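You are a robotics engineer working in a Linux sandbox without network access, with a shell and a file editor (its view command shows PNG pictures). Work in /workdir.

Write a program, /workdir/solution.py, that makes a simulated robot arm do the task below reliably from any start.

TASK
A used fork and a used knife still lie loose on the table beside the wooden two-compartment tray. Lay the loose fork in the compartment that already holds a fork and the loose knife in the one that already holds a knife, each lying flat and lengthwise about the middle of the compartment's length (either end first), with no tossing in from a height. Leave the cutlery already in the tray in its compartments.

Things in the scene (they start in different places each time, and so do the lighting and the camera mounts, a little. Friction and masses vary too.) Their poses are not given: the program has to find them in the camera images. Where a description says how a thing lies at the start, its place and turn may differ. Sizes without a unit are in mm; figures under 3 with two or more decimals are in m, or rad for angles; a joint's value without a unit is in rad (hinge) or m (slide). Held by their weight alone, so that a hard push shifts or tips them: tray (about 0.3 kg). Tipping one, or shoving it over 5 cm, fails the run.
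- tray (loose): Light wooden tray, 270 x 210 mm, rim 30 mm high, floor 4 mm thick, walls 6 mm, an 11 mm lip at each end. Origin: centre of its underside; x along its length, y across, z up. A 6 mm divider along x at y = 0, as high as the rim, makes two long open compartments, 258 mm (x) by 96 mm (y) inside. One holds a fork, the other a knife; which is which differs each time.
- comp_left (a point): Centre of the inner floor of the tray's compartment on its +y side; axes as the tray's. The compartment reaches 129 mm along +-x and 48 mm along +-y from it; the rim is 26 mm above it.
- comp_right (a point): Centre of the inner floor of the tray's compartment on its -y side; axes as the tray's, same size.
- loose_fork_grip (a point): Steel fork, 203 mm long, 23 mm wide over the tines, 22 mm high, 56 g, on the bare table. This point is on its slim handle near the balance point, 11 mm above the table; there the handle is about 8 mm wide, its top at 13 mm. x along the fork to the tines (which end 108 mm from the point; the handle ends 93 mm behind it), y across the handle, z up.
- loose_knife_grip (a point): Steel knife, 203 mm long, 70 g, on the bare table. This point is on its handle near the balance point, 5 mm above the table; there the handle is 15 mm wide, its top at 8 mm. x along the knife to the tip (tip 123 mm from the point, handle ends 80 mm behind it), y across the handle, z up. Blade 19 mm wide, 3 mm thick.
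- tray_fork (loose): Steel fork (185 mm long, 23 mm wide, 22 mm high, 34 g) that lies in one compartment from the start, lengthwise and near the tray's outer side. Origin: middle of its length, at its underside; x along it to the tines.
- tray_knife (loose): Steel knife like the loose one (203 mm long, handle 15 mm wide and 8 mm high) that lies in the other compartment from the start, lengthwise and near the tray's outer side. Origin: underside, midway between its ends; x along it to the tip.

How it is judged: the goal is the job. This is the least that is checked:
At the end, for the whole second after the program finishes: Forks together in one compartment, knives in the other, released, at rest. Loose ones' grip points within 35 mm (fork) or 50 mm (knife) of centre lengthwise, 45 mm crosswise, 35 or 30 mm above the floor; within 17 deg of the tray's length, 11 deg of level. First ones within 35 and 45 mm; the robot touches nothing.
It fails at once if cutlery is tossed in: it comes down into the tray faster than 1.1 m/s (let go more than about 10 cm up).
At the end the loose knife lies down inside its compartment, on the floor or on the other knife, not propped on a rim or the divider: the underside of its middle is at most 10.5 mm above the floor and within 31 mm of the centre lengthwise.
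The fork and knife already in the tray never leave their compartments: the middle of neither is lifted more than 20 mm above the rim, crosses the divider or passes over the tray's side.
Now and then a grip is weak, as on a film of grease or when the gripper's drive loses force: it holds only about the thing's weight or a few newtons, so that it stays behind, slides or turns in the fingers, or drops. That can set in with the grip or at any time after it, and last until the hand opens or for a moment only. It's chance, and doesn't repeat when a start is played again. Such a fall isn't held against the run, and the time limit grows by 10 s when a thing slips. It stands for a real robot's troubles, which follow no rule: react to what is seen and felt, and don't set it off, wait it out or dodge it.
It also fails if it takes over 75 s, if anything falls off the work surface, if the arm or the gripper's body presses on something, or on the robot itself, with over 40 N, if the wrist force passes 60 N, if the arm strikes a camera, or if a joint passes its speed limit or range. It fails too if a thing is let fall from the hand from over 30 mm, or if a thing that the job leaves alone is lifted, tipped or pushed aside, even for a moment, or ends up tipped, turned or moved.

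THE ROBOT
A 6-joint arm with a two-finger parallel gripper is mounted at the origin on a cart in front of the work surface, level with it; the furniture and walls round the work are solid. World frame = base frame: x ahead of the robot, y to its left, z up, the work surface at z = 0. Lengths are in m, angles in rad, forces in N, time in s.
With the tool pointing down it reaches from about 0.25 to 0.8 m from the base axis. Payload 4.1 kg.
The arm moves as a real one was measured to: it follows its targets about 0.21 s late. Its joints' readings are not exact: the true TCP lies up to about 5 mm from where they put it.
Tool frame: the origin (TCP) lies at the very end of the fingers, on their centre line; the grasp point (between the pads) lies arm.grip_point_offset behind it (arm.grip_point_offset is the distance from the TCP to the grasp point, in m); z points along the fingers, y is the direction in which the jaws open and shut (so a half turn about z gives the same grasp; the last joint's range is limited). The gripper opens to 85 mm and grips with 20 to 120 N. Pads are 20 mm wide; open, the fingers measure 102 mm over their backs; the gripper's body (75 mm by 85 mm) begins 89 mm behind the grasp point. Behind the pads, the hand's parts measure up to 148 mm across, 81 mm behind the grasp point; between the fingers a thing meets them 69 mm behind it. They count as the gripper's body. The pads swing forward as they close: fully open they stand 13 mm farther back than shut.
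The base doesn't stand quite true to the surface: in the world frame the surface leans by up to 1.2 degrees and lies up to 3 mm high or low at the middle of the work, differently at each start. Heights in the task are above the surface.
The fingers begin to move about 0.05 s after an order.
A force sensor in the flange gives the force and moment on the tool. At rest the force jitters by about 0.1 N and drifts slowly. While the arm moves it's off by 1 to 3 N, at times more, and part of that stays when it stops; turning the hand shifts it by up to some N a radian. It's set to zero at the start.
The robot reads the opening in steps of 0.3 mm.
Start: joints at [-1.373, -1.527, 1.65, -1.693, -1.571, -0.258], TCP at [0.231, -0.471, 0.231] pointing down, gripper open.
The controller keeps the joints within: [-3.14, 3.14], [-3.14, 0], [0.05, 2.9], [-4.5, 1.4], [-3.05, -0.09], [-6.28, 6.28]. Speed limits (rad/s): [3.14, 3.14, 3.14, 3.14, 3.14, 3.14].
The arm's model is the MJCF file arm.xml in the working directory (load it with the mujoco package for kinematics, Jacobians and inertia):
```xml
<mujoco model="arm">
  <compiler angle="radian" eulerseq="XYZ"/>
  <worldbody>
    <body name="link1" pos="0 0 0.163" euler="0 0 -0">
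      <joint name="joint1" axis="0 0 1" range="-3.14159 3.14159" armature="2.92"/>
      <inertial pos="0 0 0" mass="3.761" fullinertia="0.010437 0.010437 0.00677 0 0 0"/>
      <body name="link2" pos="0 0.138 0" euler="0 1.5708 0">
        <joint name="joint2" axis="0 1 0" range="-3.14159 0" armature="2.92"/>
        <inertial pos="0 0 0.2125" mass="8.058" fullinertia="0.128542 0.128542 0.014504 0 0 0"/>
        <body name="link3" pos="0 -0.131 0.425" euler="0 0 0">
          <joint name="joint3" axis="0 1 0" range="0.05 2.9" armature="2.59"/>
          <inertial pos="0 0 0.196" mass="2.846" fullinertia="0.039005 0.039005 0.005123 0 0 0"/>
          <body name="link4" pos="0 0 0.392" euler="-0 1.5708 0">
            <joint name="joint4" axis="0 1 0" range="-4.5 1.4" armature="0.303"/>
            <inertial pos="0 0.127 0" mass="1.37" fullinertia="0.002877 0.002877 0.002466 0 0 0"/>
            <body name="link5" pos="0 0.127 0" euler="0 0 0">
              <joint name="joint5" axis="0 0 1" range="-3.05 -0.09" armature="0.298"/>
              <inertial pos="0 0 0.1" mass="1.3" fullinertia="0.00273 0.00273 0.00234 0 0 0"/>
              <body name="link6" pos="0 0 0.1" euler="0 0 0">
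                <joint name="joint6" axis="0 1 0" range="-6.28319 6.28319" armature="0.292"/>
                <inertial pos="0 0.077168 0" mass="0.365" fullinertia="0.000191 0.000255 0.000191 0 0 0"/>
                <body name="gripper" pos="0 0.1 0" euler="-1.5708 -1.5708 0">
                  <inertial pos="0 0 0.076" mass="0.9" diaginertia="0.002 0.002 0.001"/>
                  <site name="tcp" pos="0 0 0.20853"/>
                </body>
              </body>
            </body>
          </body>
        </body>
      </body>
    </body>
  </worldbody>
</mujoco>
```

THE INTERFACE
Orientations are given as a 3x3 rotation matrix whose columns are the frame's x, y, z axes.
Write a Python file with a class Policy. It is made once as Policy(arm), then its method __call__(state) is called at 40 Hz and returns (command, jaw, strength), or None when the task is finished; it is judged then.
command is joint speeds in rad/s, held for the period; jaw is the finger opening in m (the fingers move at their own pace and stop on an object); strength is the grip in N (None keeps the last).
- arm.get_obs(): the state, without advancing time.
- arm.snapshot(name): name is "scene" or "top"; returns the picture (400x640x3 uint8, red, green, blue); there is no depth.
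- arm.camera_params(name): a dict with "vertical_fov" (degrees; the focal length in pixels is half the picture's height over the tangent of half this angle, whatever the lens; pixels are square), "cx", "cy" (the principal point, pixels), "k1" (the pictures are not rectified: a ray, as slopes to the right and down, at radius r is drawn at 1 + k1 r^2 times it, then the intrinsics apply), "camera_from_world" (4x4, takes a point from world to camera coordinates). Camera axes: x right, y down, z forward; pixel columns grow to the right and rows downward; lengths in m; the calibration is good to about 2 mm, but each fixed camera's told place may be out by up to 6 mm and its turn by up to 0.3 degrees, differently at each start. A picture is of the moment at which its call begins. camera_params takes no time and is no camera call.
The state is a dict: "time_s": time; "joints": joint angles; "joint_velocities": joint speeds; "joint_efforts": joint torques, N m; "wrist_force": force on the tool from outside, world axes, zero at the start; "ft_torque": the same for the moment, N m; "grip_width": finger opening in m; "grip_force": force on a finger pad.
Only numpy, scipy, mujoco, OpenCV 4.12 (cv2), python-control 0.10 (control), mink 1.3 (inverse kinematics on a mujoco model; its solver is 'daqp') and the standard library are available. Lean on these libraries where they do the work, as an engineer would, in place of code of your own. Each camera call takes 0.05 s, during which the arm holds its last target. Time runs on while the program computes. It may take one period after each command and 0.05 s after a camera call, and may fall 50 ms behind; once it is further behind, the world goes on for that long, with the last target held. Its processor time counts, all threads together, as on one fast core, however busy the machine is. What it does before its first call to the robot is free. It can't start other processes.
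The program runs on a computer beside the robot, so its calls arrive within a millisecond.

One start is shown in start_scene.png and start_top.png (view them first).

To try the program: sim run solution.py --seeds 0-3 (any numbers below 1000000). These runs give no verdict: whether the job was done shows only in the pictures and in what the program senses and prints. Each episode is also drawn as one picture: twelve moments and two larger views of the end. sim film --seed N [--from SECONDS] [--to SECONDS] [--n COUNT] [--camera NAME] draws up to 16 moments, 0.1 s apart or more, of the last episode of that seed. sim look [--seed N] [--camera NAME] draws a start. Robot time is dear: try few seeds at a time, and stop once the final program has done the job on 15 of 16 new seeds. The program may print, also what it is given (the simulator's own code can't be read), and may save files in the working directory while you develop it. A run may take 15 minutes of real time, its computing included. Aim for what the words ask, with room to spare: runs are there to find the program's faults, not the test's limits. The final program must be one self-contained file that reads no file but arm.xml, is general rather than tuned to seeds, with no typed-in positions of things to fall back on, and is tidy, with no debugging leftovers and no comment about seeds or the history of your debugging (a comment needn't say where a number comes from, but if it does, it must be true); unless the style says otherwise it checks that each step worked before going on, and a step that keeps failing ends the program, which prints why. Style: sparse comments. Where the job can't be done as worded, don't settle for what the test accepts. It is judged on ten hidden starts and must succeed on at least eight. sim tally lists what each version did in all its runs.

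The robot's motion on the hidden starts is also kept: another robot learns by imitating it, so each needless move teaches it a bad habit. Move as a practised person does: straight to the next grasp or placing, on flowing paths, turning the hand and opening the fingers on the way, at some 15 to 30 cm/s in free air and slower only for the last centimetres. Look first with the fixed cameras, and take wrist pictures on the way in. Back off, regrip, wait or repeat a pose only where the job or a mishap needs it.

View /workdir/start_scene.png

View /workdir/start_top.png

```bash
cd /workdir; ls -la; cat arm.xml; sim --help; nproc; python -c "import sys;print(sys.version)"
```

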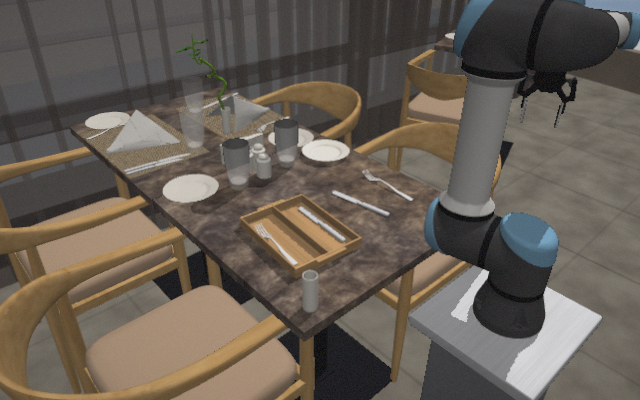

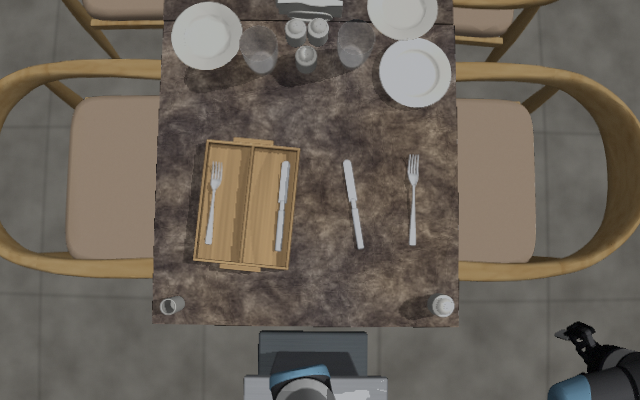

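```text
total 732
drwxr-xr-x  3 agent agent   4096 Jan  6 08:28 .
drwxr-xr-x 23 root  root    4096 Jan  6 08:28 ..
-rw-r--r--  1 agent agent   1909 Jan  1  1970 arm.xml
drwxr-xr-x  2 agent agent   4096 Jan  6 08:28 pics
-rw-r--r--  1 agent agent 409535 Jan  1  1970 start_scene.png
-rw-r--r--  1 agent agent 322000 Jan  1  1970 start_top.png
<mujoco model="arm">
  <compiler angle="radian" eulerseq="XYZ"/>
  <worldbody>
    <body name="link1" pos="0 0 0.163" euler="0 0 -0">
      <joint name="joint1" axis="0 0 1" range="-3.14159 3.14159" armature="2.92"/>
      <inertial pos="0 0 0" mass="3.761" fullinertia="0.010437 0.010437 0.00677 0 0 0"/>
      <body name="link2" pos="0 0.138 0" euler="0 1.5708 0">
        <joint name="joint2" axis="0 1 0" range="-3.14159 0" armature="2.92"/>
        <inertial pos="0 0 0.2125" mass="8.058" fullinertia="0.128542 0.128542 0.014504 0 0 0"/>
        <body name="link3" pos="0 -0.131 0.425" euler="0 0 0">
          <joint name="joint3" axis="0 1 0" range="0.05 2.9" armature="2.59"/>
          <inertial pos="0 0 0.196" mass="2.846" fullinertia="0.039005 0.039005 0.005123 0 0 0"/>
          <body name="link4" pos="0 0 0.392" euler="-0 1.5708 0">
            <joint name="joint4" axis="0 1 0" range="-4.5 1.4" armature="0.303"/>
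            <inertial pos="0 0.127 0" mass="1.37" fullinertia="0.002877 0.002877 0.002466 0 0 0"/>
            <body name="link5" pos="0 0.127 0" euler="0 0 0">
              <joint name="joint5" axis="0 0 1" range="-3.05 -0.09" armature="0.298"/>
              <inertial pos="0 0 0.1" mass="1.3" fullinertia="0.00273 0.00273 0.00234 0 0 0"/>
              <body name="link6" pos="0 0 0.1" euler="0 0 0">
                <joint name="joint6" axis="0 1 0" range="-6.28319 6.28319" armature="0.292"/>
                <inertial pos="0 0.077168 0" mass="0.365" fullinertia="0.000191 0.000255 0.000191 0 0 0"/>
                <body name="gripper" pos="0 0.1 0" euler="-1.5708 -1.5708 0">
                  <inertial pos="0 0 0.076" mass="0.9" diaginertia="0.002 0.002 0.001"/>
                  <site name="tcp" pos="0 0 0.20853"/>
                </body>
              </body>
            </body>
          </body>
        </body>
      </body>
    </body>
  </worldbody>
</mujoco>usage: sim [-h] {run,look,film,tally} ...

positional arguments:
  {run,look,film,tally}

options:
  -h, --help            show this help message and exit
4
3.13.15 (main, Aug  5 2026, 12:25:43) [GCC 15.3.0]
```

```bash
cd /workdir; for c in run look film tally; do sim $c --help; done; sim look --seed 1 --camera top; sim look --seed 2; ls pics
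```

```text
usage: sim run [-h] [--seeds SEEDS] [--film] program

positional arguments:
  program

options:
  -h, --help     show this help message and exit
  --seeds SEEDS
  --film
usage: sim look [-h] [--seed SEED] [--camera CAMERA]

options:
  -h, --help       show this help message and exit
  --seed SEED
  --camera CAMERA
usage: sim film [-h] [--seed SEED] [--from START] [--to STOP] [--n N]
                [--camera CAMERA]

options:
  -h, --help       show this help message and exit
  --seed SEED
  --from START
  --to STOP
  --n N
  --camera CAMERA
usage: sim tally [-h] [program]

positional arguments:
  program

options:
  -h, --help  show this help message and exit
picture: /workdir/pics/look_1.png
picture: /workdir/pics/look_2.png
look_1.png
look_2.png
```

View /workdir/pics/look_1.png

View /workdir/pics/look_2.png

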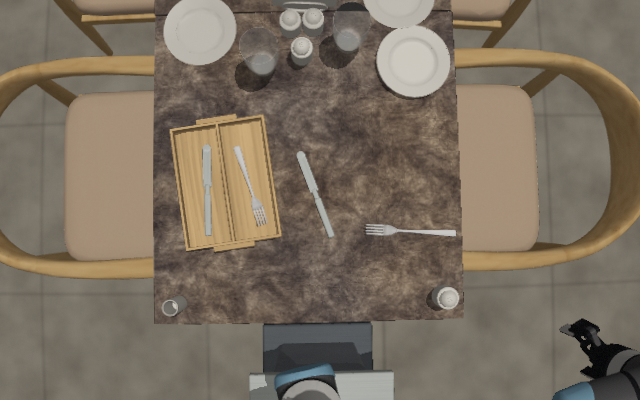

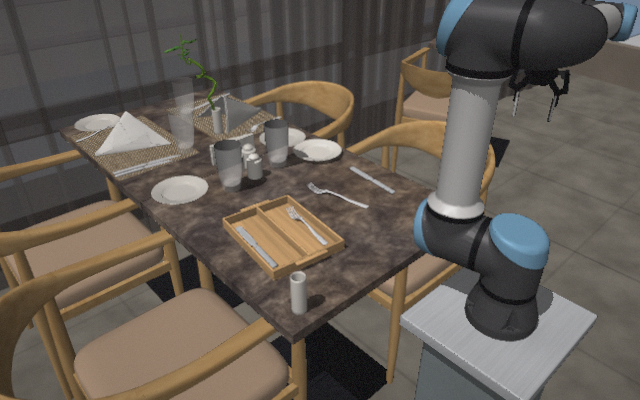

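```bash
cd /workdir; mkdir -p data dev; cat > dev/cap.py <<'E'
import pickle,glob
class Policy:
    def __init__(s,arm): s.arm=arm
    def __call__(s,st):
        a=s.arm
        d={n:(a.snapshot(n),a.camera_params(n)) for n in("top","scene")}
        import hashlib,time
        pickle.dump(d,open('/workdir/data/c_%d.pkl'%time.time_ns(),'wb'))
        print(st,a.grip_point_offset,[x for x in dir(a) if x[0]!='_'],d['top'][1],d['scene'][1])
        return None
E
time sim run dev/cap.py --seeds 0-11 | cut -c1-400 | head -70; ls data pics
```

```text
seed 0: ran (1.4 s)
  peaks (forces smoothed over 0.04 s; joint_speed as a share of its limit): {'wrist_N': 0.03, 'joint_speed': 0.0}
  printed:
    {'time_s': 0.0, 'joints': array([-1.3731  , -1.527096,  1.649604, -1.6932  , -1.5708  , -0.258108]), 'joint_velocities': array([ 0.00133483, -0.00036003, -0.00138589, -0.00133691, -0.00106992,
           -0.00034073]), 'joint_efforts': array([-2.04755284e-01, -2.42981390e+01, -2.30202589e+01, -2.54998915e+00,
           -3.36624431e-03,  5.39120572e-03]), 'wrist_force': array([0., 0., 0.]), 'ft_torque': array([-4.06850435e-05, -5.72451560e-04,  3.46281902e-04]), 'grip_force': 0.0, 'grip_width': 0.085428} 0.0188 ['IKError', 'camera_params', 'get_obs', 'grip_point_offset', 'snapshot'] {'vertical_fov': 36.14396729692715, 'cx': 313.6810243496602, 'cy': 197.81675515485372, 'k1': -0.1615204982080617, 'camera
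           [-0.99608765, -0.00183168, -0.08835175,  0.56437951],
           [ 0.08833037,  0.00957471, -0.99604521,  1.30946812],
           [ 0.        ,  0.        ,  0.        ,  1.        ]])} {'vertical_fov': 43.882520565229996, 'cx': 329.0299071609693, 'cy': 201.00497283028616, 'k1': -0.02625734557830542, 'camera_from_world': array([[-0.70443449, -0.7091091 , -0.03059972,  0.37439832],
           [-0.36820734,  0.40195739, -0.83836365,  0.22628909],
           [ 0.60679107, -0.57930523, -0.54425182,  1.07697175],
           [ 0.        ,  0.        ,  0.        ,  1.        ]])}
seed 1: ran (1.4 s)
  peaks (forces smoothed over 0.04 s; joint_speed as a share of its limit): {'wrist_N': 0.03, 'joint_speed': 0.0}
  printed:
    {'time_s': 0.0, 'joints': array([-1.3731  , -1.527096,  1.649604, -1.6932  , -1.5708  , -0.258096]), 'joint_velocities': array([-0.00068355,  0.00021301, -0.00142069,  0.00070368,  0.0018775 ,
            0.0016009 ]), 'joint_efforts': array([ 3.94594597e-01, -2.46703904e+01, -2.29758340e+01, -2.53329120e+00,
            4.20526654e-02,  1.24458454e-02]), 'wrist_force': array([0., 0., 0.]), 'ft_torque': array([0.00663504, 0.0044231 , 0.00250016]), 'grip_force': 0.0, 'grip_width': 0.085428} 0.0188 ['IKError', 'camera_params', 'get_obs', 'grip_point_offset', 'snapshot'] {'vertical_fov': 36.14396729692715, 'cx': 313.6810243496602, 'cy': 197.81675515485372, 'k1': -0.1615204982080617, 'camera_from_world': a
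           [-0.9986828 ,  0.01883338, -0.04772805,  0.53129348],
           [ 0.04759014, -0.00770447, -0.99883723,  1.32494452],
           [ 0.        ,  0.        ,  0.        ,  1.        ]])} {'vertical_fov': 43.882520565229996, 'cx': 329.0299071609693, 'cy': 201.00497283028616, 'k1': -0.02625734557830542, 'camera_from_world': array([[-0.67744954, -0.73553276,  0.00732606,  0.41401529],
           [-0.40624812,  0.36582766, -0.8373366 ,  0.24734903],
           [ 0.61320843, -0.57022949, -0.54663859,  1.07386288],
           [ 0.        ,  0.        ,  0.        ,  1.        ]])}
seed 2: ran (1.4 s)
  peaks (forces smoothed over 0.04 s; joint_speed as a share of its limit): {'wrist_N': 0.02, 'joint_speed': 0.0}
  printed:
    {'time_s': 0.0, 'joints': array([-1.3731  , -1.527096,  1.649604, -1.6932  , -1.5708  , -0.258096]), 'joint_velocities': array([ 0.00012772, -0.00052858,  0.00127498,  0.00023429,  0.0013524 ,
           -0.00138271]), 'joint_efforts': array([-3.46003271e-01, -2.42475466e+01, -2.30275646e+01, -2.55350017e+00,
           -9.71622425e-03, -9.61117516e-03]), 'wrist_force': array([0., 0., 0.]), 'ft_torque': array([-0.00010186,  0.00096393,  0.00072689]), 'grip_force': 0.0, 'grip_width': 0.085428} 0.0188 ['IKError', 'camera_params', 'get_obs', 'grip_point_offset', 'snapshot'] {'vertical_fov': 36.14396729692715, 'cx': 313.6810243496602, 'cy': 197.81675515485372, 'k1': -0.1615204982080617, 'camera_from_world'
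           [-0.99557763,  0.03092806, -0.08870535,  0.54726941],
           [ 0.08924791,  0.01662438, -0.99587069,  1.33107805],
           [ 0.        ,  0.        ,  0.        ,  1.        ]])} {'vertical_fov': 43.882520565229996, 'cx': 329.0299071609693, 'cy': 201.00497283028616, 'k1': -0.02625734557830542, 'camera_from_world': array([[-0.68315236, -0.73018937, -0.0112396 ,  0.37545014],
           [-0.3925285 ,  0.38013429, -0.83750779,  0.2369603 ],
           [ 0.61581185, -0.56773356, -0.54630978,  1.0776831 ],
           [ 0.        ,  0.        ,  0.        ,  1.        ]])}
seed 3: ran (1.4 s)
  peaks (forces smoothed over 0.04 s; joint_speed as a share of its limit): {'wrist_N': 0.02, 'joint_speed': 0.0}
  printed:
    {'time_s': 0.0, 'joints': array([-1.3731  , -1.527096,  1.649604, -1.6932  , -1.5708  , -0.258096]), 'joint_velocities': array([-0.00039573,  0.00078394,  0.00011859,  0.00125343, -0.00046992,
           -0.00079425]), 'joint_efforts': array([-5.28221102e-01, -2.47255575e+01, -2.29818367e+01, -2.51952702e+00,
           -2.76891668e-02, -1.94939883e-03]), 'wrist_force': array([0., 0., 0.]), 'ft_torque': array([-0.0052234 ,  0.00081813,  0.00398193]), 'grip_force': 0.0, 'grip_width': 0.085428} 0.0188 ['IKError', 'camera_params', 'get_obs', 'grip_point_offset', 'snapshot'] {'vertical_fov': 36.14396729692715, 'cx': 313.6810243496602, 'cy': 197.81675515485372, 'k1': -0.1615204982080617, 'camera_from_world'
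           [-0.99571646,  0.01318006, -0.09151516,  0.54318028],
           [ 0.09162819,  0.00824212, -0.99575918,  1.32182097],
           [ 0.        ,  0.        ,  0.        ,  1.        ]])} {'vertical_fov': 43.882520565229996, 'cx': 329.0299071609693, 'cy': 201.00497283028616, 'k1': -0.02625734557830542, 'camera_from_world': array([[-0.67011127, -0.74225498,  0.0029031 ,  0.38932723],
           [-0.39269136,  0.35119919, -0.84997213,  0.24701668],
           [ 0.62987648, -0.57071593, -0.52681966,  1.07197399],
           [ 0.        ,  0.        ,  0.        ,  1.        ]])}
seed 4: ran (1.4 s)
  peaks (forces smoothed over 0.04 s; joint_speed as a share of its limit): {'wrist_N': 0.02, 'joint_speed': 0.0}
  printed:
    {'time_s': 0.0, 'joints': array([-1.3731  , -1.527096,  1.649604, -1.6932  , -1.5708  , -0.258096]), 'joint_velocities': array([ 8.81709963e-05,  7.40770931e-04, -7.03680675e-04, -6.56709424e-04,
           -9.08661229e-04,  6.53852445e-05]), 'joint_efforts': array([ 3.38846150e-01, -2.48313146e+01, -2.29736817e+01, -2.52473923e+00,
            9.52114939e-03, -7.30203063e-03]), 'wrist_force': array([0., 0., 0.]), 'ft_torque': array([ 0.00092659, -0.00173303,  0.00810974]), 'grip_force': 0.0, 'grip_width': 0.085428} 0.0188 ['IKError', 'camera_params', 'get_obs', 'grip_point_offset', 'snapshot'] {'vertical_fov': 36.14396729692715, 'cx': 313.6810243496602, 'cy': 197.81675515485372, 'k1': -0.1615204982080617, 'camera_from_world'
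           [-0.99633494,  0.03190938, -0.07936293,  0.56809258],
           [ 0.07900821, -0.01222998, -0.99679894,  1.3072189 ],
           [ 0.        ,  0.        ,  0.        ,  1.        ]])} {'vertical_fov': 43.882520565229996, 'cx': 329.0299071609693, 'cy': 201.00497283028616, 'k1': -0.02625734557830542, 'camera_from_world': array([[-0.68495079, -0.72837546,  0.01765196,  0.39603327],
           [-0.41113431,  0.36639438, -0.83469979,  0.25361839],
           [ 0.60150727, -0.57898561, -0.55042227,  1.09956208],
           [ 0.        ,  0.        ,  0.        ,  1.        ]])}
seed 5: ran (1.4 s)
  peaks (forces smoothed over 0.04 s; joint_speed as a share of its limit): {'wrist_N': 0.02, 'joint_speed': 0.0}
  printed:
    {'time_s': 0.0, 'joints': array([-1.3731  , -1.527096,  1.649604, -1.6932  , -1.5708  , -0.258108]), 'joint_velocities': array([-1.73775961e-04,  1.71227126e-03, -1.35002253e-03, -7.06617002e-04,
            8.06885796e-04,  2.81856949e-08]), 'joint_efforts': array([-3.32477363e-01, -2.41163224e+01, -2.30596931e+01, -2.54884905e+00,
           -1.98768646e-02,  6.17334921e-03]), 'wrist_force': array([0., 0., 0.]), 'ft_torque': array([-0.00780474, -0.00274501, -0.00066585]), 'grip_force': 0.0, 'grip_width': 0.085428} 0.0188 ['IKError', 'camera_params', 'get_obs', 'grip_point_offset', 'snapshot'] {'vertical_fov': 36.14396729692715, 'cx': 313.6810243496602, 'cy': 197.81675515485372, 'k1': -0.1615204982080617, 'camera_from_world'
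           [-0.99515607,  0.02119787, -0.09599502,  0.55258544],
           [ 0.09628486,  0.01310178, -0.99526759,  1.3256249 ],
           [ 0.        ,  0.        ,  0.        ,  1.        ]])} {'vertical_fov': 43.882520565229996, 'cx': 329.0299071609693, 'cy': 201.00497283028616, 'k1': -0.02625734557830542, 'camera_from_world': array([[-0.68026352, -0.73262824, -0.02230252,  0.41560911],
           [-0.37270801,  0.37194852, -0.85014295,  0.25468901],
data:
c_1799224202541429408.pkl
c_1799224202785020654.pkl
c_1799224203761725305.pkl
c_1799224203821311102.pkl
c_1799224206997424743.pkl
c_1799224207117997485.pkl
c_1799224207889168879.pkl
c_1799224207940350346.pkl
c_1799224210762806938.pkl
c_1799224211213466921.pkl
c_1799224211708166592.pkl
c_1799224211948414587.pkl

pics:
look_1.png
look_2.png

real	0m12.444s
user	0m0.036s
sys	0m0.004s
```

```bash
cd /workdir; cat > dev/mont.py <<'E'
import pickle,glob,cv2,numpy as np
fs=sorted(glob.glob('data/c_*.pkl'))
T=[];S=[]
for f in fs:
    d=pickle.load(open(f,'rb'))
    T.append(d['top'][0][0:340,130:490,::-1]);S.append(d['scene'][0][100:340,130:490,::-1])
    print(np.linalg.inv(d['top'][1]['camera_from_world'])[:3,3].round(3),np.linalg.inv(d['scene'][1]['camera_from_world'])[:3,3].round(3))
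for n,I in(('t',T),('s',S)):
    cv2.imwrite('pics/m%s.png'%n,np.vstack([np.hstack(I[i:i+4]) for i in range(0,12,4)]))
E
python dev/mont.py
```

View /workdir/pics/mt.png

View /workdir/pics/ms.png

```text
[0.468 0.027 1.349] [-0.278  0.826  0.791]
[ 4.270e-01 -1.000e-03  1.375e+00] [-0.314  0.796  0.791]
[0.42  0.009 1.366] [-0.317  0.814  0.774]
[0.446 0.021 1.354] [-0.306  0.798  0.787]
[0.423 0.    1.373] [-0.3    0.821  0.79 ]
[0.464 0.028 1.348] [-0.286  0.832  0.81 ]
[0.434 0.012 1.344] [-0.328  0.801  0.779]
[0.45  0.    1.379] [-0.277  0.832  0.818]
[0.431 0.032 1.366] [-0.316  0.828  0.8  ]
[0.438 0.029 1.372] [-0.3    0.845  0.781]
[0.413 0.031 1.341] [-0.326  0.836  0.782]
[0.454 0.009 1.38 ] [-0.309  0.822  0.794]
```

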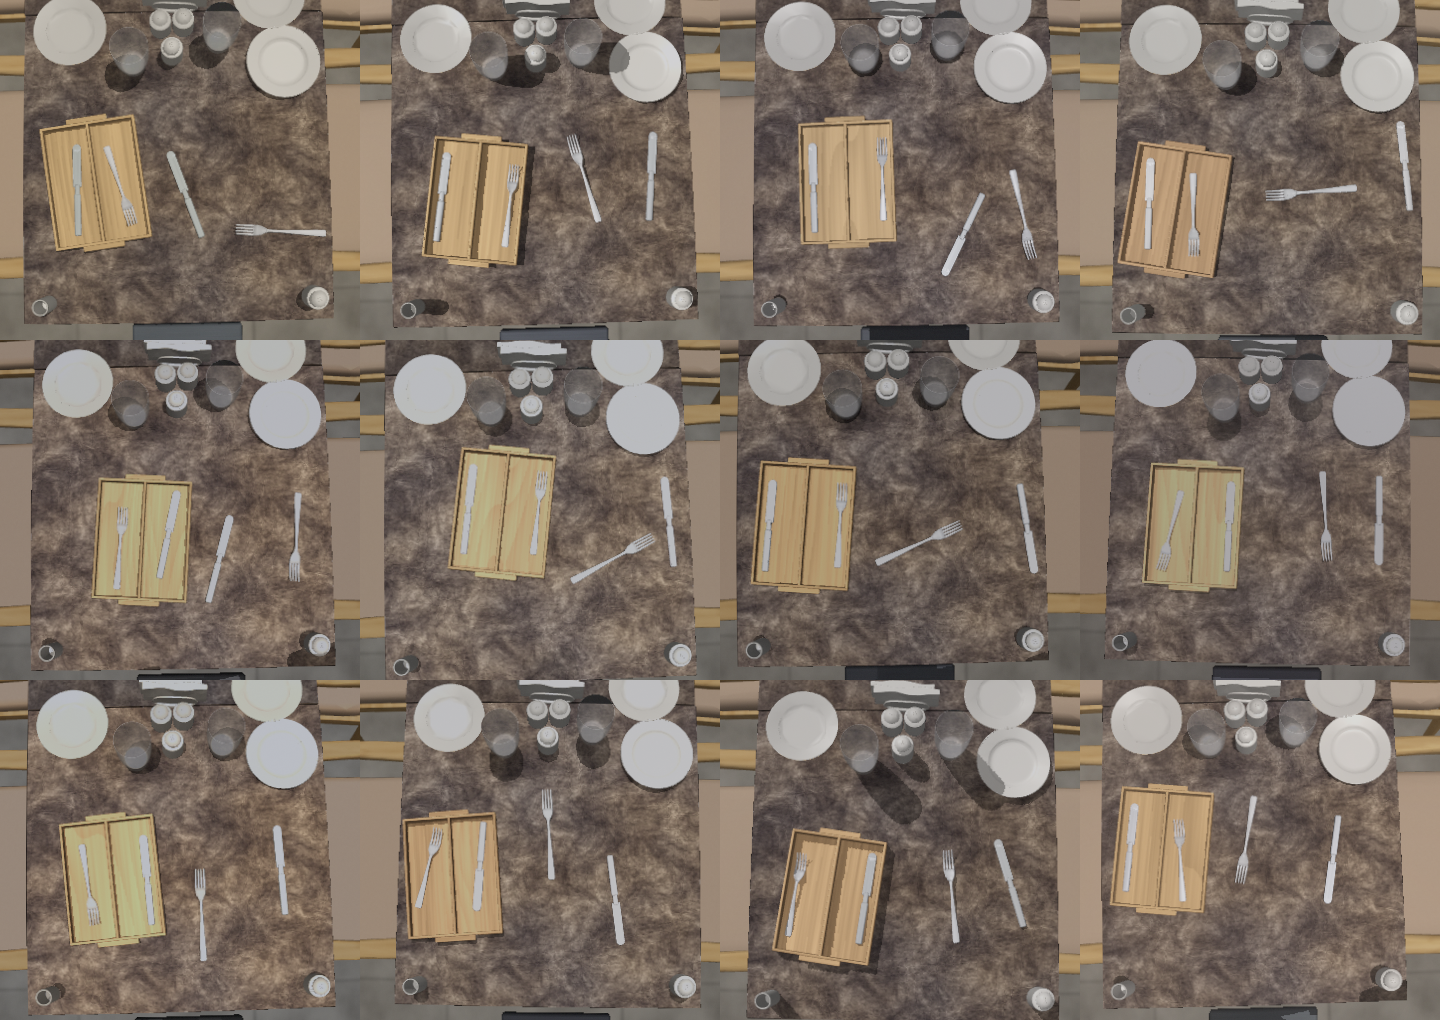

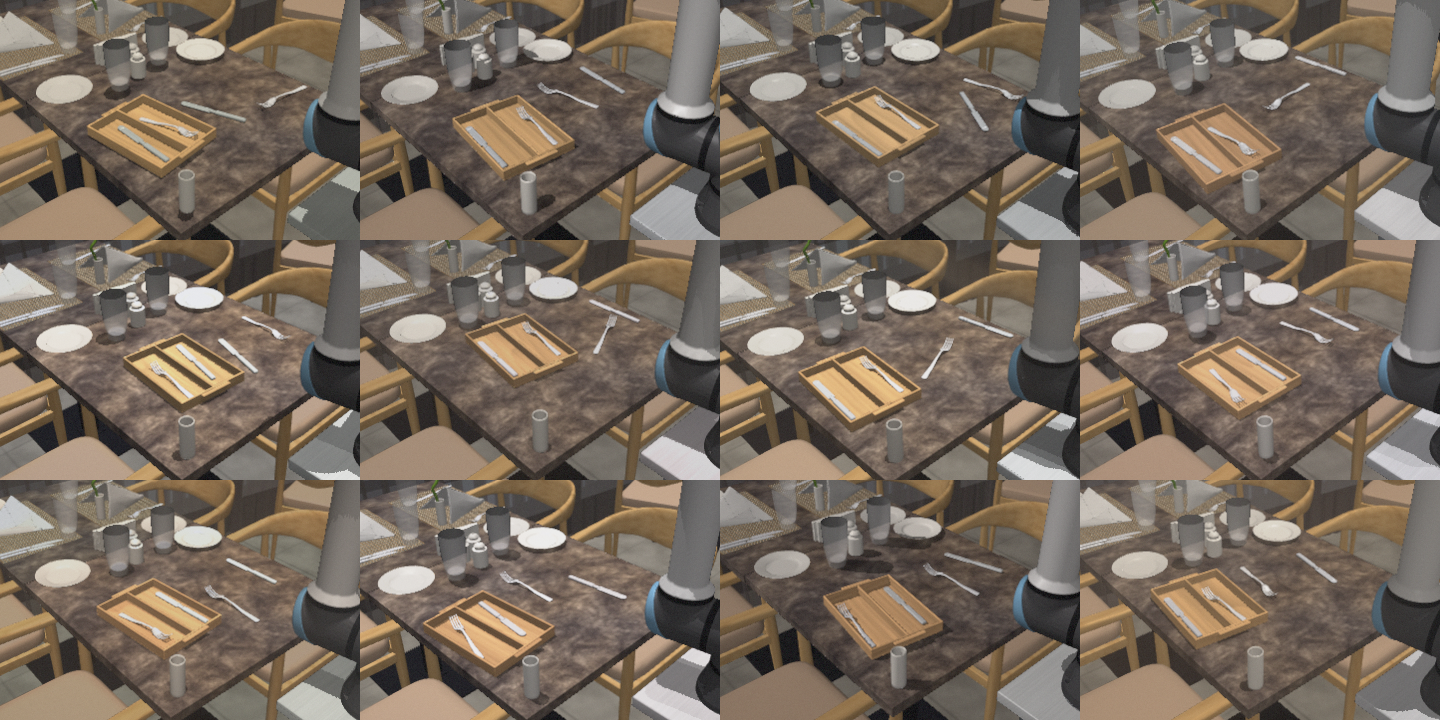

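```bash
cd /workdir; cat > dev/rect.py <<'E'
import pickle,glob,cv2,numpy as np
def proj(p,P):
    T=np.array(p['camera_from_world']);c=P@T[:3,:3].T+T[:3,3]
    s=c[...,:2]/c[...,2:];f=200/np.tan(np.radians(p['vertical_fov'])/2)
    return s*(1+p['k1']*(s**2).sum(-1,keepdims=True))*f+[p['cx'],p['cy']]
def rect(img,p,z,r=.001):
    X,Y=np.meshgrid(np.arange(.76,.3,-r),np.arange(.4,-.38,-r),indexing='ij')
    uv=proj(p,np.dstack([X,Y,X*0+z])).astype('f4')
    return cv2.remap(img,uv[...,0],uv[...,1],cv2.INTER_CUBIC)
if __name__=='__main__':
    fs=sorted(glob.glob('data/c_*.pkl'));I=[]
    for i in(4,7,10):
        d=pickle.load(open(fs[i],'rb'))
        I.append(np.hstack([rect(*d[n],.008)[...,::-1] for n in('top','scene')]))
    cv2.imwrite('pics/r.png',np.vstack(I))
E
python dev/rect.py
```

View /workdir/pics/r.png

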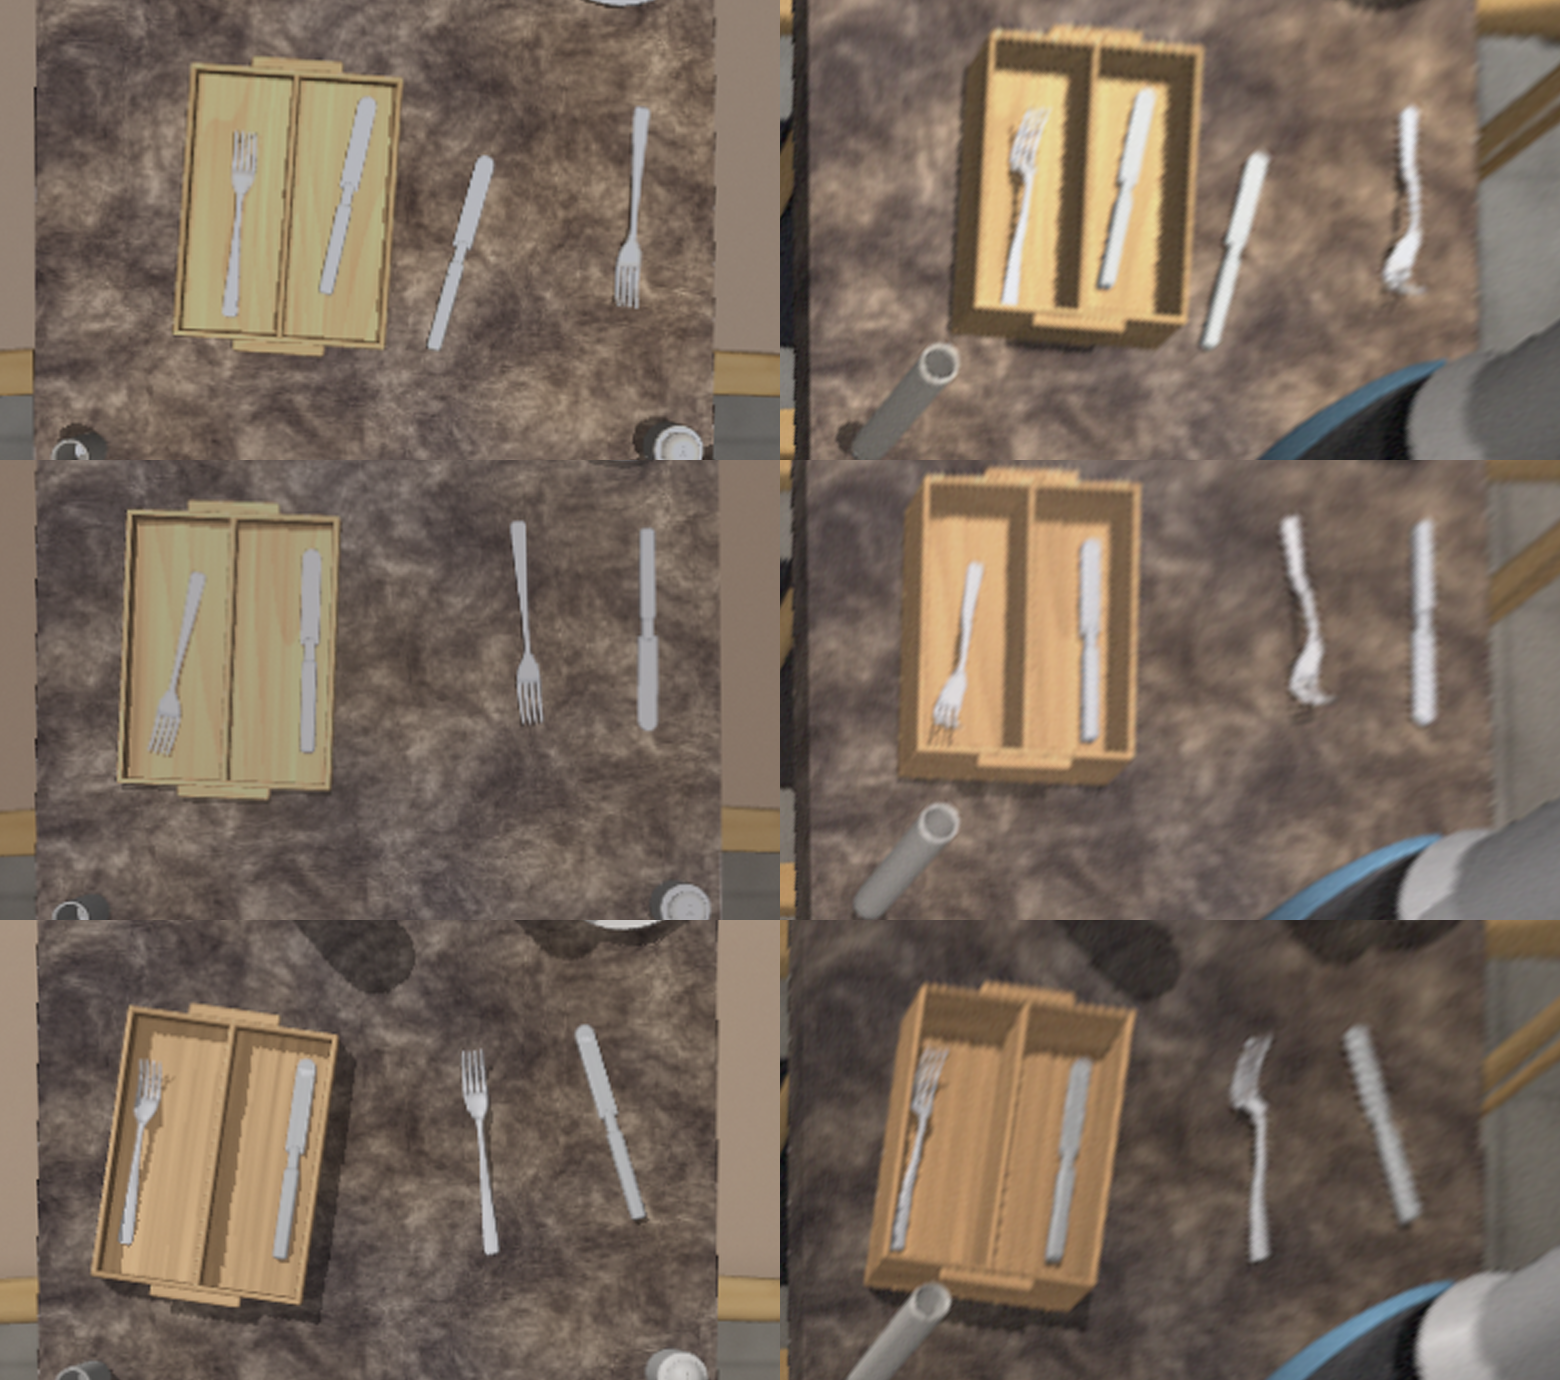

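```bash
cd /workdir; cat > dev/feat.py <<'E'
from rect import *
fs=sorted(glob.glob('data/c_*.pkl'));A=[];B=[];C=[]
for f in fs:
    d=pickle.load(open(f,'rb'))
    for n,L in(('top',A),('scene',C)):
        I=rect(*d[n],.008,.002).astype('f4');R,G,Bl=I[...,0],I[...,1],I[...,2]
        s=Bl-1.0*np.maximum(R-Bl,0)
        L.append(np.clip(s*1.3,0,255))
        if n=='top':
            B.append(np.clip((R+G-2*Bl)/(R+G+Bl)*600,0,255))
            print(np.median(I.reshape(-1,3),0),np.percentile(s,[50,90,95,99.5]))
for n,I in(('a',A+C),('b',B)):
    cv2.imwrite('pics/f%s.png'%n,np.vstack([np.hstack(I[i:i+4]) for i in range(0,len(I),4)]))
E
python dev/feat.py
```

View /workdir/pics/fa.png

View /workdir/pics/fb.png

```text
[113.  98.  85.] [ 52.  77.  84. 176.]
[116. 101.  90.] [ 60.     88.     94.    201.505]
[114. 101.  92.] [ 65.  89.  95. 204.]
[114. 101.  91.] [ 62.  89.  95. 205.]
[122. 105.  93.] [ 62.  86.  93. 189.]
[123. 108.  97.] [ 69.  88. 100. 192.]
[106.  93.  84.] [ 56.  77.  86. 181.]
[109.  96.  88.] [ 65.  80.  90. 171.]
[127. 108.  94.] [ 60.  93.  98. 196.]
[118. 104.  93.] [ 62.    84.    94.05 193.  ]
[107.  94.  83.] [ 57.  87.  93. 191.]
[122. 106.  95.] [ 63.  90.  95. 207.]
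[ WARN:0@0.351] global loadsave.cpp:1063 imwrite_ Unsupported depth image for selected encoder is fallbacked to CV_8U.
```

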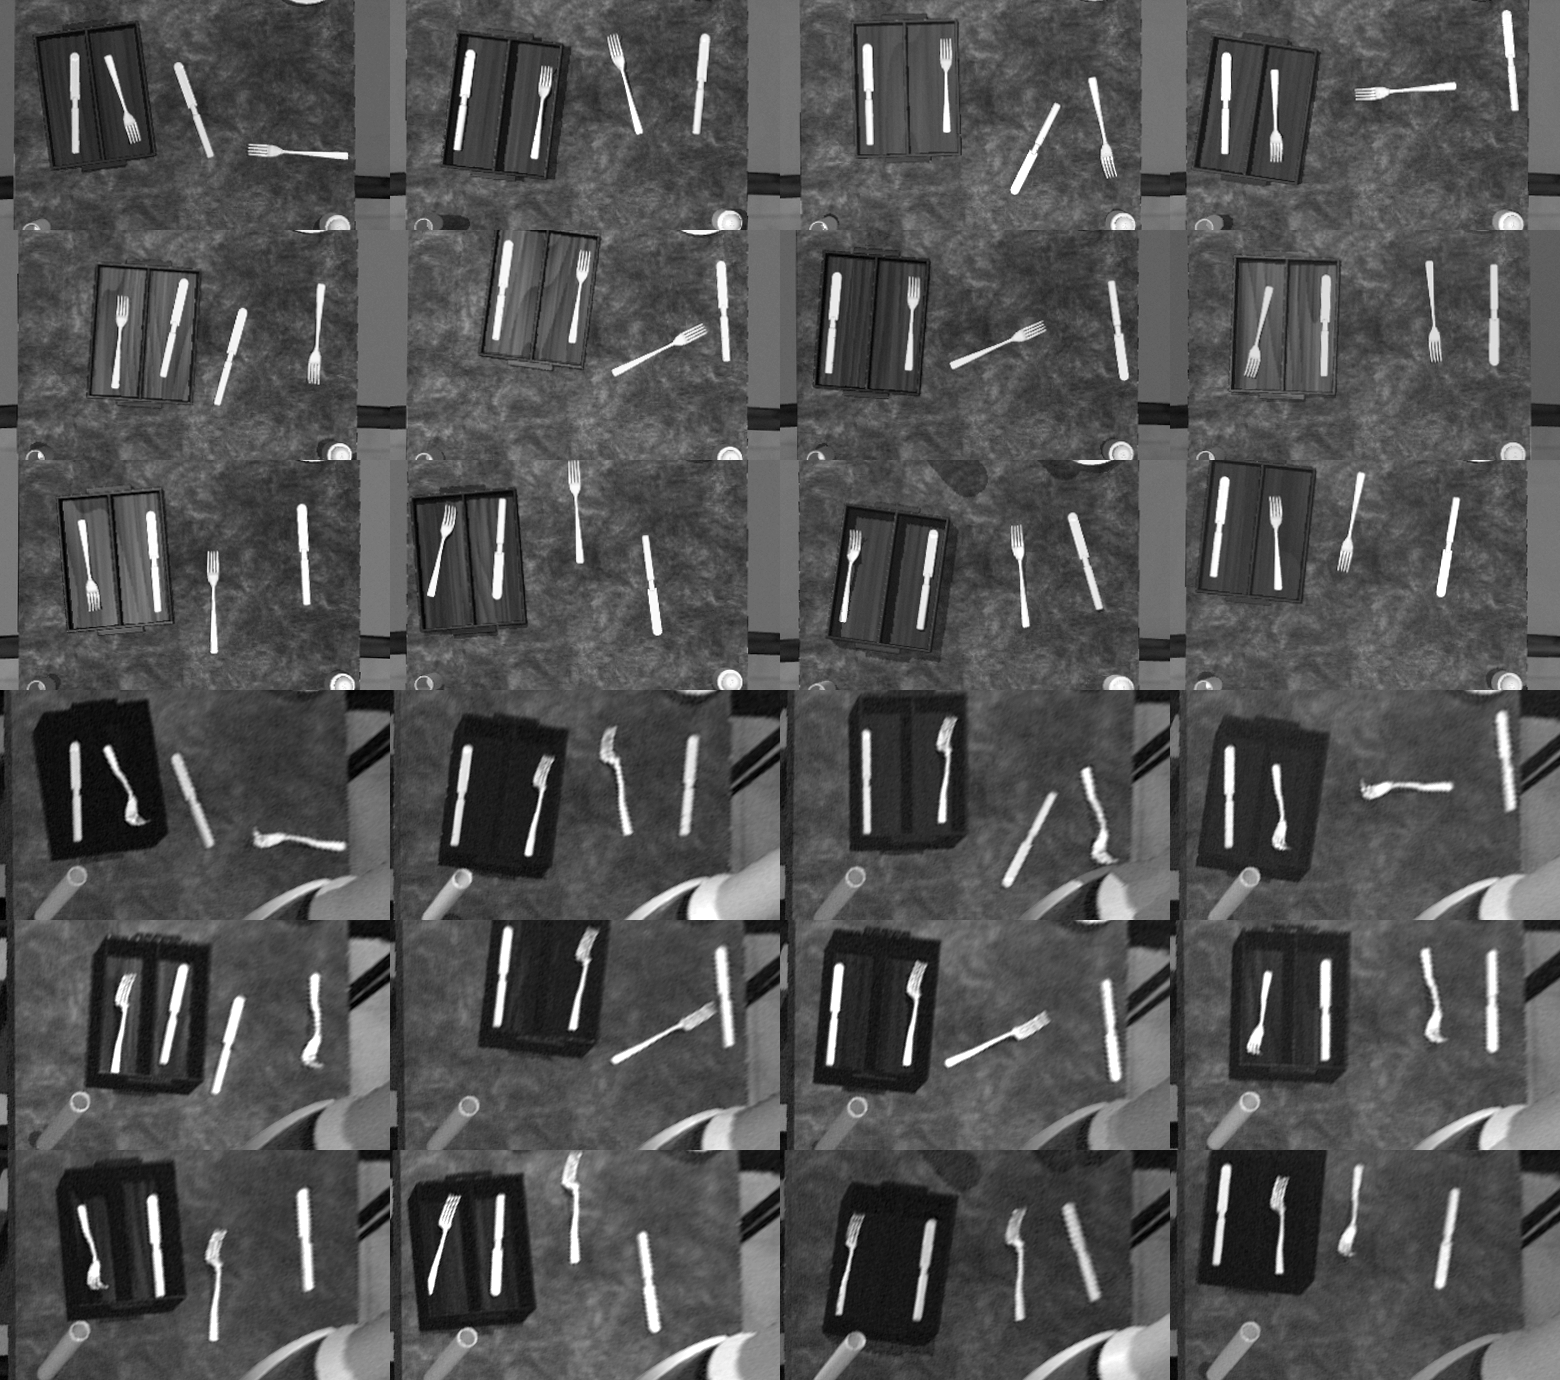

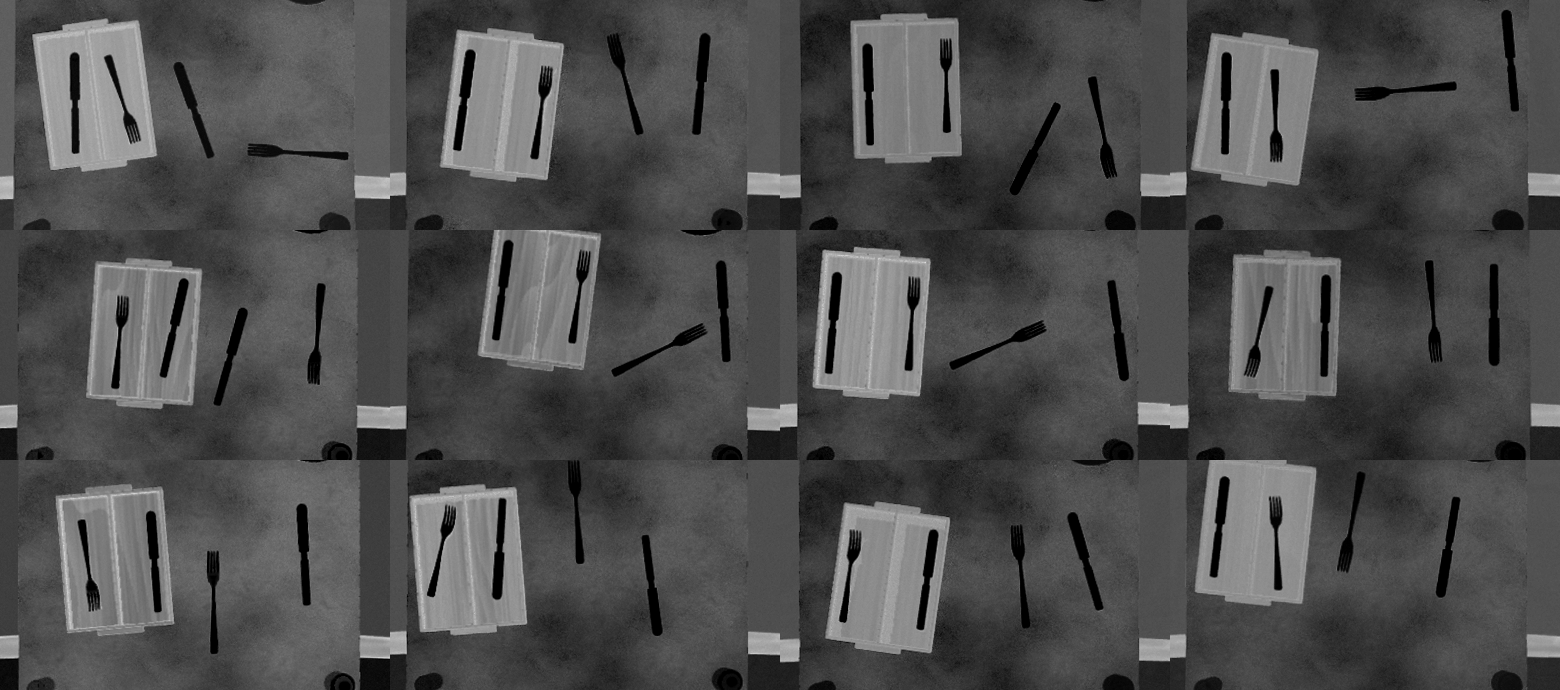

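```bash
cd /workdir; cat > dev/prof.py <<'E'
from rect import *
fs=sorted(glob.glob('data/c_*.pkl'));G={}
for f in fs:
    d=pickle.load(open(f,'rb'))
    I=rect(*d['top'],.008).astype('f4');s=I[...,2]-np.maximum(I[...,0]-I[...,2],0)
    n,l,st,c=cv2.connectedComponentsWithStats(cv2.morphologyEx((s>135).astype('u1'),cv2.MORPH_CLOSE,np.ones((3,3))))
    for i in range(1,n):
        P=np.argwhere(l==i)[:,::-1].astype(float);m=P.mean(0)
        if len(P)<1000:continue
        u=np.linalg.svd(P-m,full_matrices=False)[2][0];a=(P-m)@u;L=np.ptp(a)
        if not 170<L<220:continue
        if a.max()>-a.min():u=-u;a=-a
        m=m+u*(a.max()+a.min())/2;v=np.array([-u[1],u[0]])
        S,T=np.meshgrid(np.arange(-110,111),np.arange(-20,21))
        uv=(m+S[...,None]*u+T[...,None]*v).astype('f4')
        p=cv2.remap(s,uv[...,0],uv[...,1],1);bg=np.median(p);p=(p-bg)/(np.percentile(p,92)-bg)
        k='knife' if len(P)>2700 else 'fork' if L>193 else 'sfork'
        if k!='knife' and p[8:12,:110].sum()>p[8:12,111:].sum():p=p[::-1,::-1]
        print(k,L.round(),len(P),end='; ');G.setdefault(k,[]).append(p)
o=[]
for k in G:
    p=np.median(G[k],0);o.append(p);print('\n',k,[(int(a),round(float(b),1)) for a,b in zip(range(-110,111,5),p.sum(0)[::5])])
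cv2.imwrite('pics/r.png',cv2.resize(np.clip(np.vstack(o)*220+20,0,255).astype('u1'),None,fx=5,fy=5))
E
python dev/prof.py
```

View /workdir/pics/r.png

```text
knife 199.0 2733; sfork 180.0 1803; knife 200.0 2818; fork 199.0 2126; knife 201.0 3099; fork 206.0 2354; knife 202.0 3051; sfork 186.0 2032; sfork 187.0 2021; knife 201.0 3072; fork 203.0 2420; knife 201.0 3037; knife 201.0 3112; knife 201.0 3088; sfork 183.0 2207; fork 202.0 2416; knife 201.0 3019; fork 200.0 2408; sfork 184.0 2026; knife 200.0 3011; knife 201.0 3173; sfork 185.0 2104; knife 201.0 3186; fork 205.0 2580; knife 202.0 2951; sfork 185.0 1916; knife 200.0 2943; fork 202.0 2262; fork 200.0 2006; knife 200.0 3062; knife 200.0 2967; sfork 182.0 1894; knife 201.0 3167; knife 202.0 3147; sfork 183.0 2037; fork 204.0 2297; fork 206.0 2340; knife 201.0 3000; sfork 184.0 1956; knife 202.0 3005; knife 200.0 3045; fork 204.0 2203; knife 200.0 2923; sfork 180.0 1667; fork 200.0 2298; knife 201.0 3099; sfork 183.0 2072; knife 201.0 3067; 
 knife [(-110, -2.6), (-105, -2.6), (-100, 6.7), (-95, 11.9), (-90, 11.7), (-85, 11.7), (-80, 11.7), (-75, 11.8), (-70, 11.9), (-65, 11.9), (-60, 11.7), (-55, 11.8), (-50, 11.9), (-45, 11.8), (-40, 11.9), (-35, 12.0), (-30, 11.9), (-25, 11.8), (-20, 11.8), (-15, 12.4), (-10, 8.0), (-5, 8.2), (0, 8.2), (5, 9.9), (10, 15.9), (15, 16.8), (20, 16.7), (25, 16.6), (30, 16.6), (35, 16.8), (40, 16.8), (45, 16.9), (50, 16.9), (55, 17.0), (60, 17.1), (65, 17.2), (70, 17.3), (75, 17.2), (80, 17.0), (85, 17.1), (90, 17.3), (95, 15.5), (100, 5.4), (105, -2.5), (110, -2.6)]

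 sfork [(-110, -1.6), (-105, -1.4), (-100, -0.9), (-95, -0.8), (-90, 14.1), (-85, 15.1), (-80, 14.8), (-75, 14.3), (-70, 13.5), (-65, 13.2), (-60, 12.5), (-55, 11.8), (-50, 10.9), (-45, 10.3), (-40, 9.8), (-35, 9.1), (-30, 8.4), (-25, 7.7), (-20, 7.2), (-15, 6.4), (-10, 5.6), (-5, 5.2), (0, 5.2), (5, 4.7), (10, 4.2), (15, 4.1), (20, 4.2), (25, 4.1), (30, 6.2), (35, 12.3), (40, 17.3), (45, 20.4), (50, 20.2), (55, 18.0), (60, 17.5), (65, 16.1), (70, 15.3), (75, 13.8), (80, 11.6), (85, 10.4), (90, 8.8), (95, -0.2), (100, -1.0), (105, -1.2), (110, -1.3)]

 fork [(-110, -1.9), (-105, -2.1), (-100, 10.4), (-95, 15.0), (-90, 13.8), (-85, 13.7), (-80, 13.1), (-75, 12.3), (-70, 11.9), (-65, 11.3), (-60, 10.3), (-55, 9.7), (-50, 9.6), (-45, 8.8), (-40, 8.4), (-35, 7.6), (-30, 6.6), (-25, 6.1), (-20, 5.4), (-15, 4.4), (-10, 4.7), (-5, 3.8), (0, 3.5), (5, 3.0), (10, 2.6), (15, 2.7), (20, 2.6), (25, 3.4), (30, 3.8), (35, 6.8), (40, 12.9), (45, 18.0), (50, 19.8), (55, 19.6), (60, 17.4), (65, 17.1), (70, 16.1), (75, 14.8), (80, 13.5), (85, 11.6), (90, 10.5), (95, 9.8), (100, 6.3), (105, -3.9), (110, -4.5)]
```

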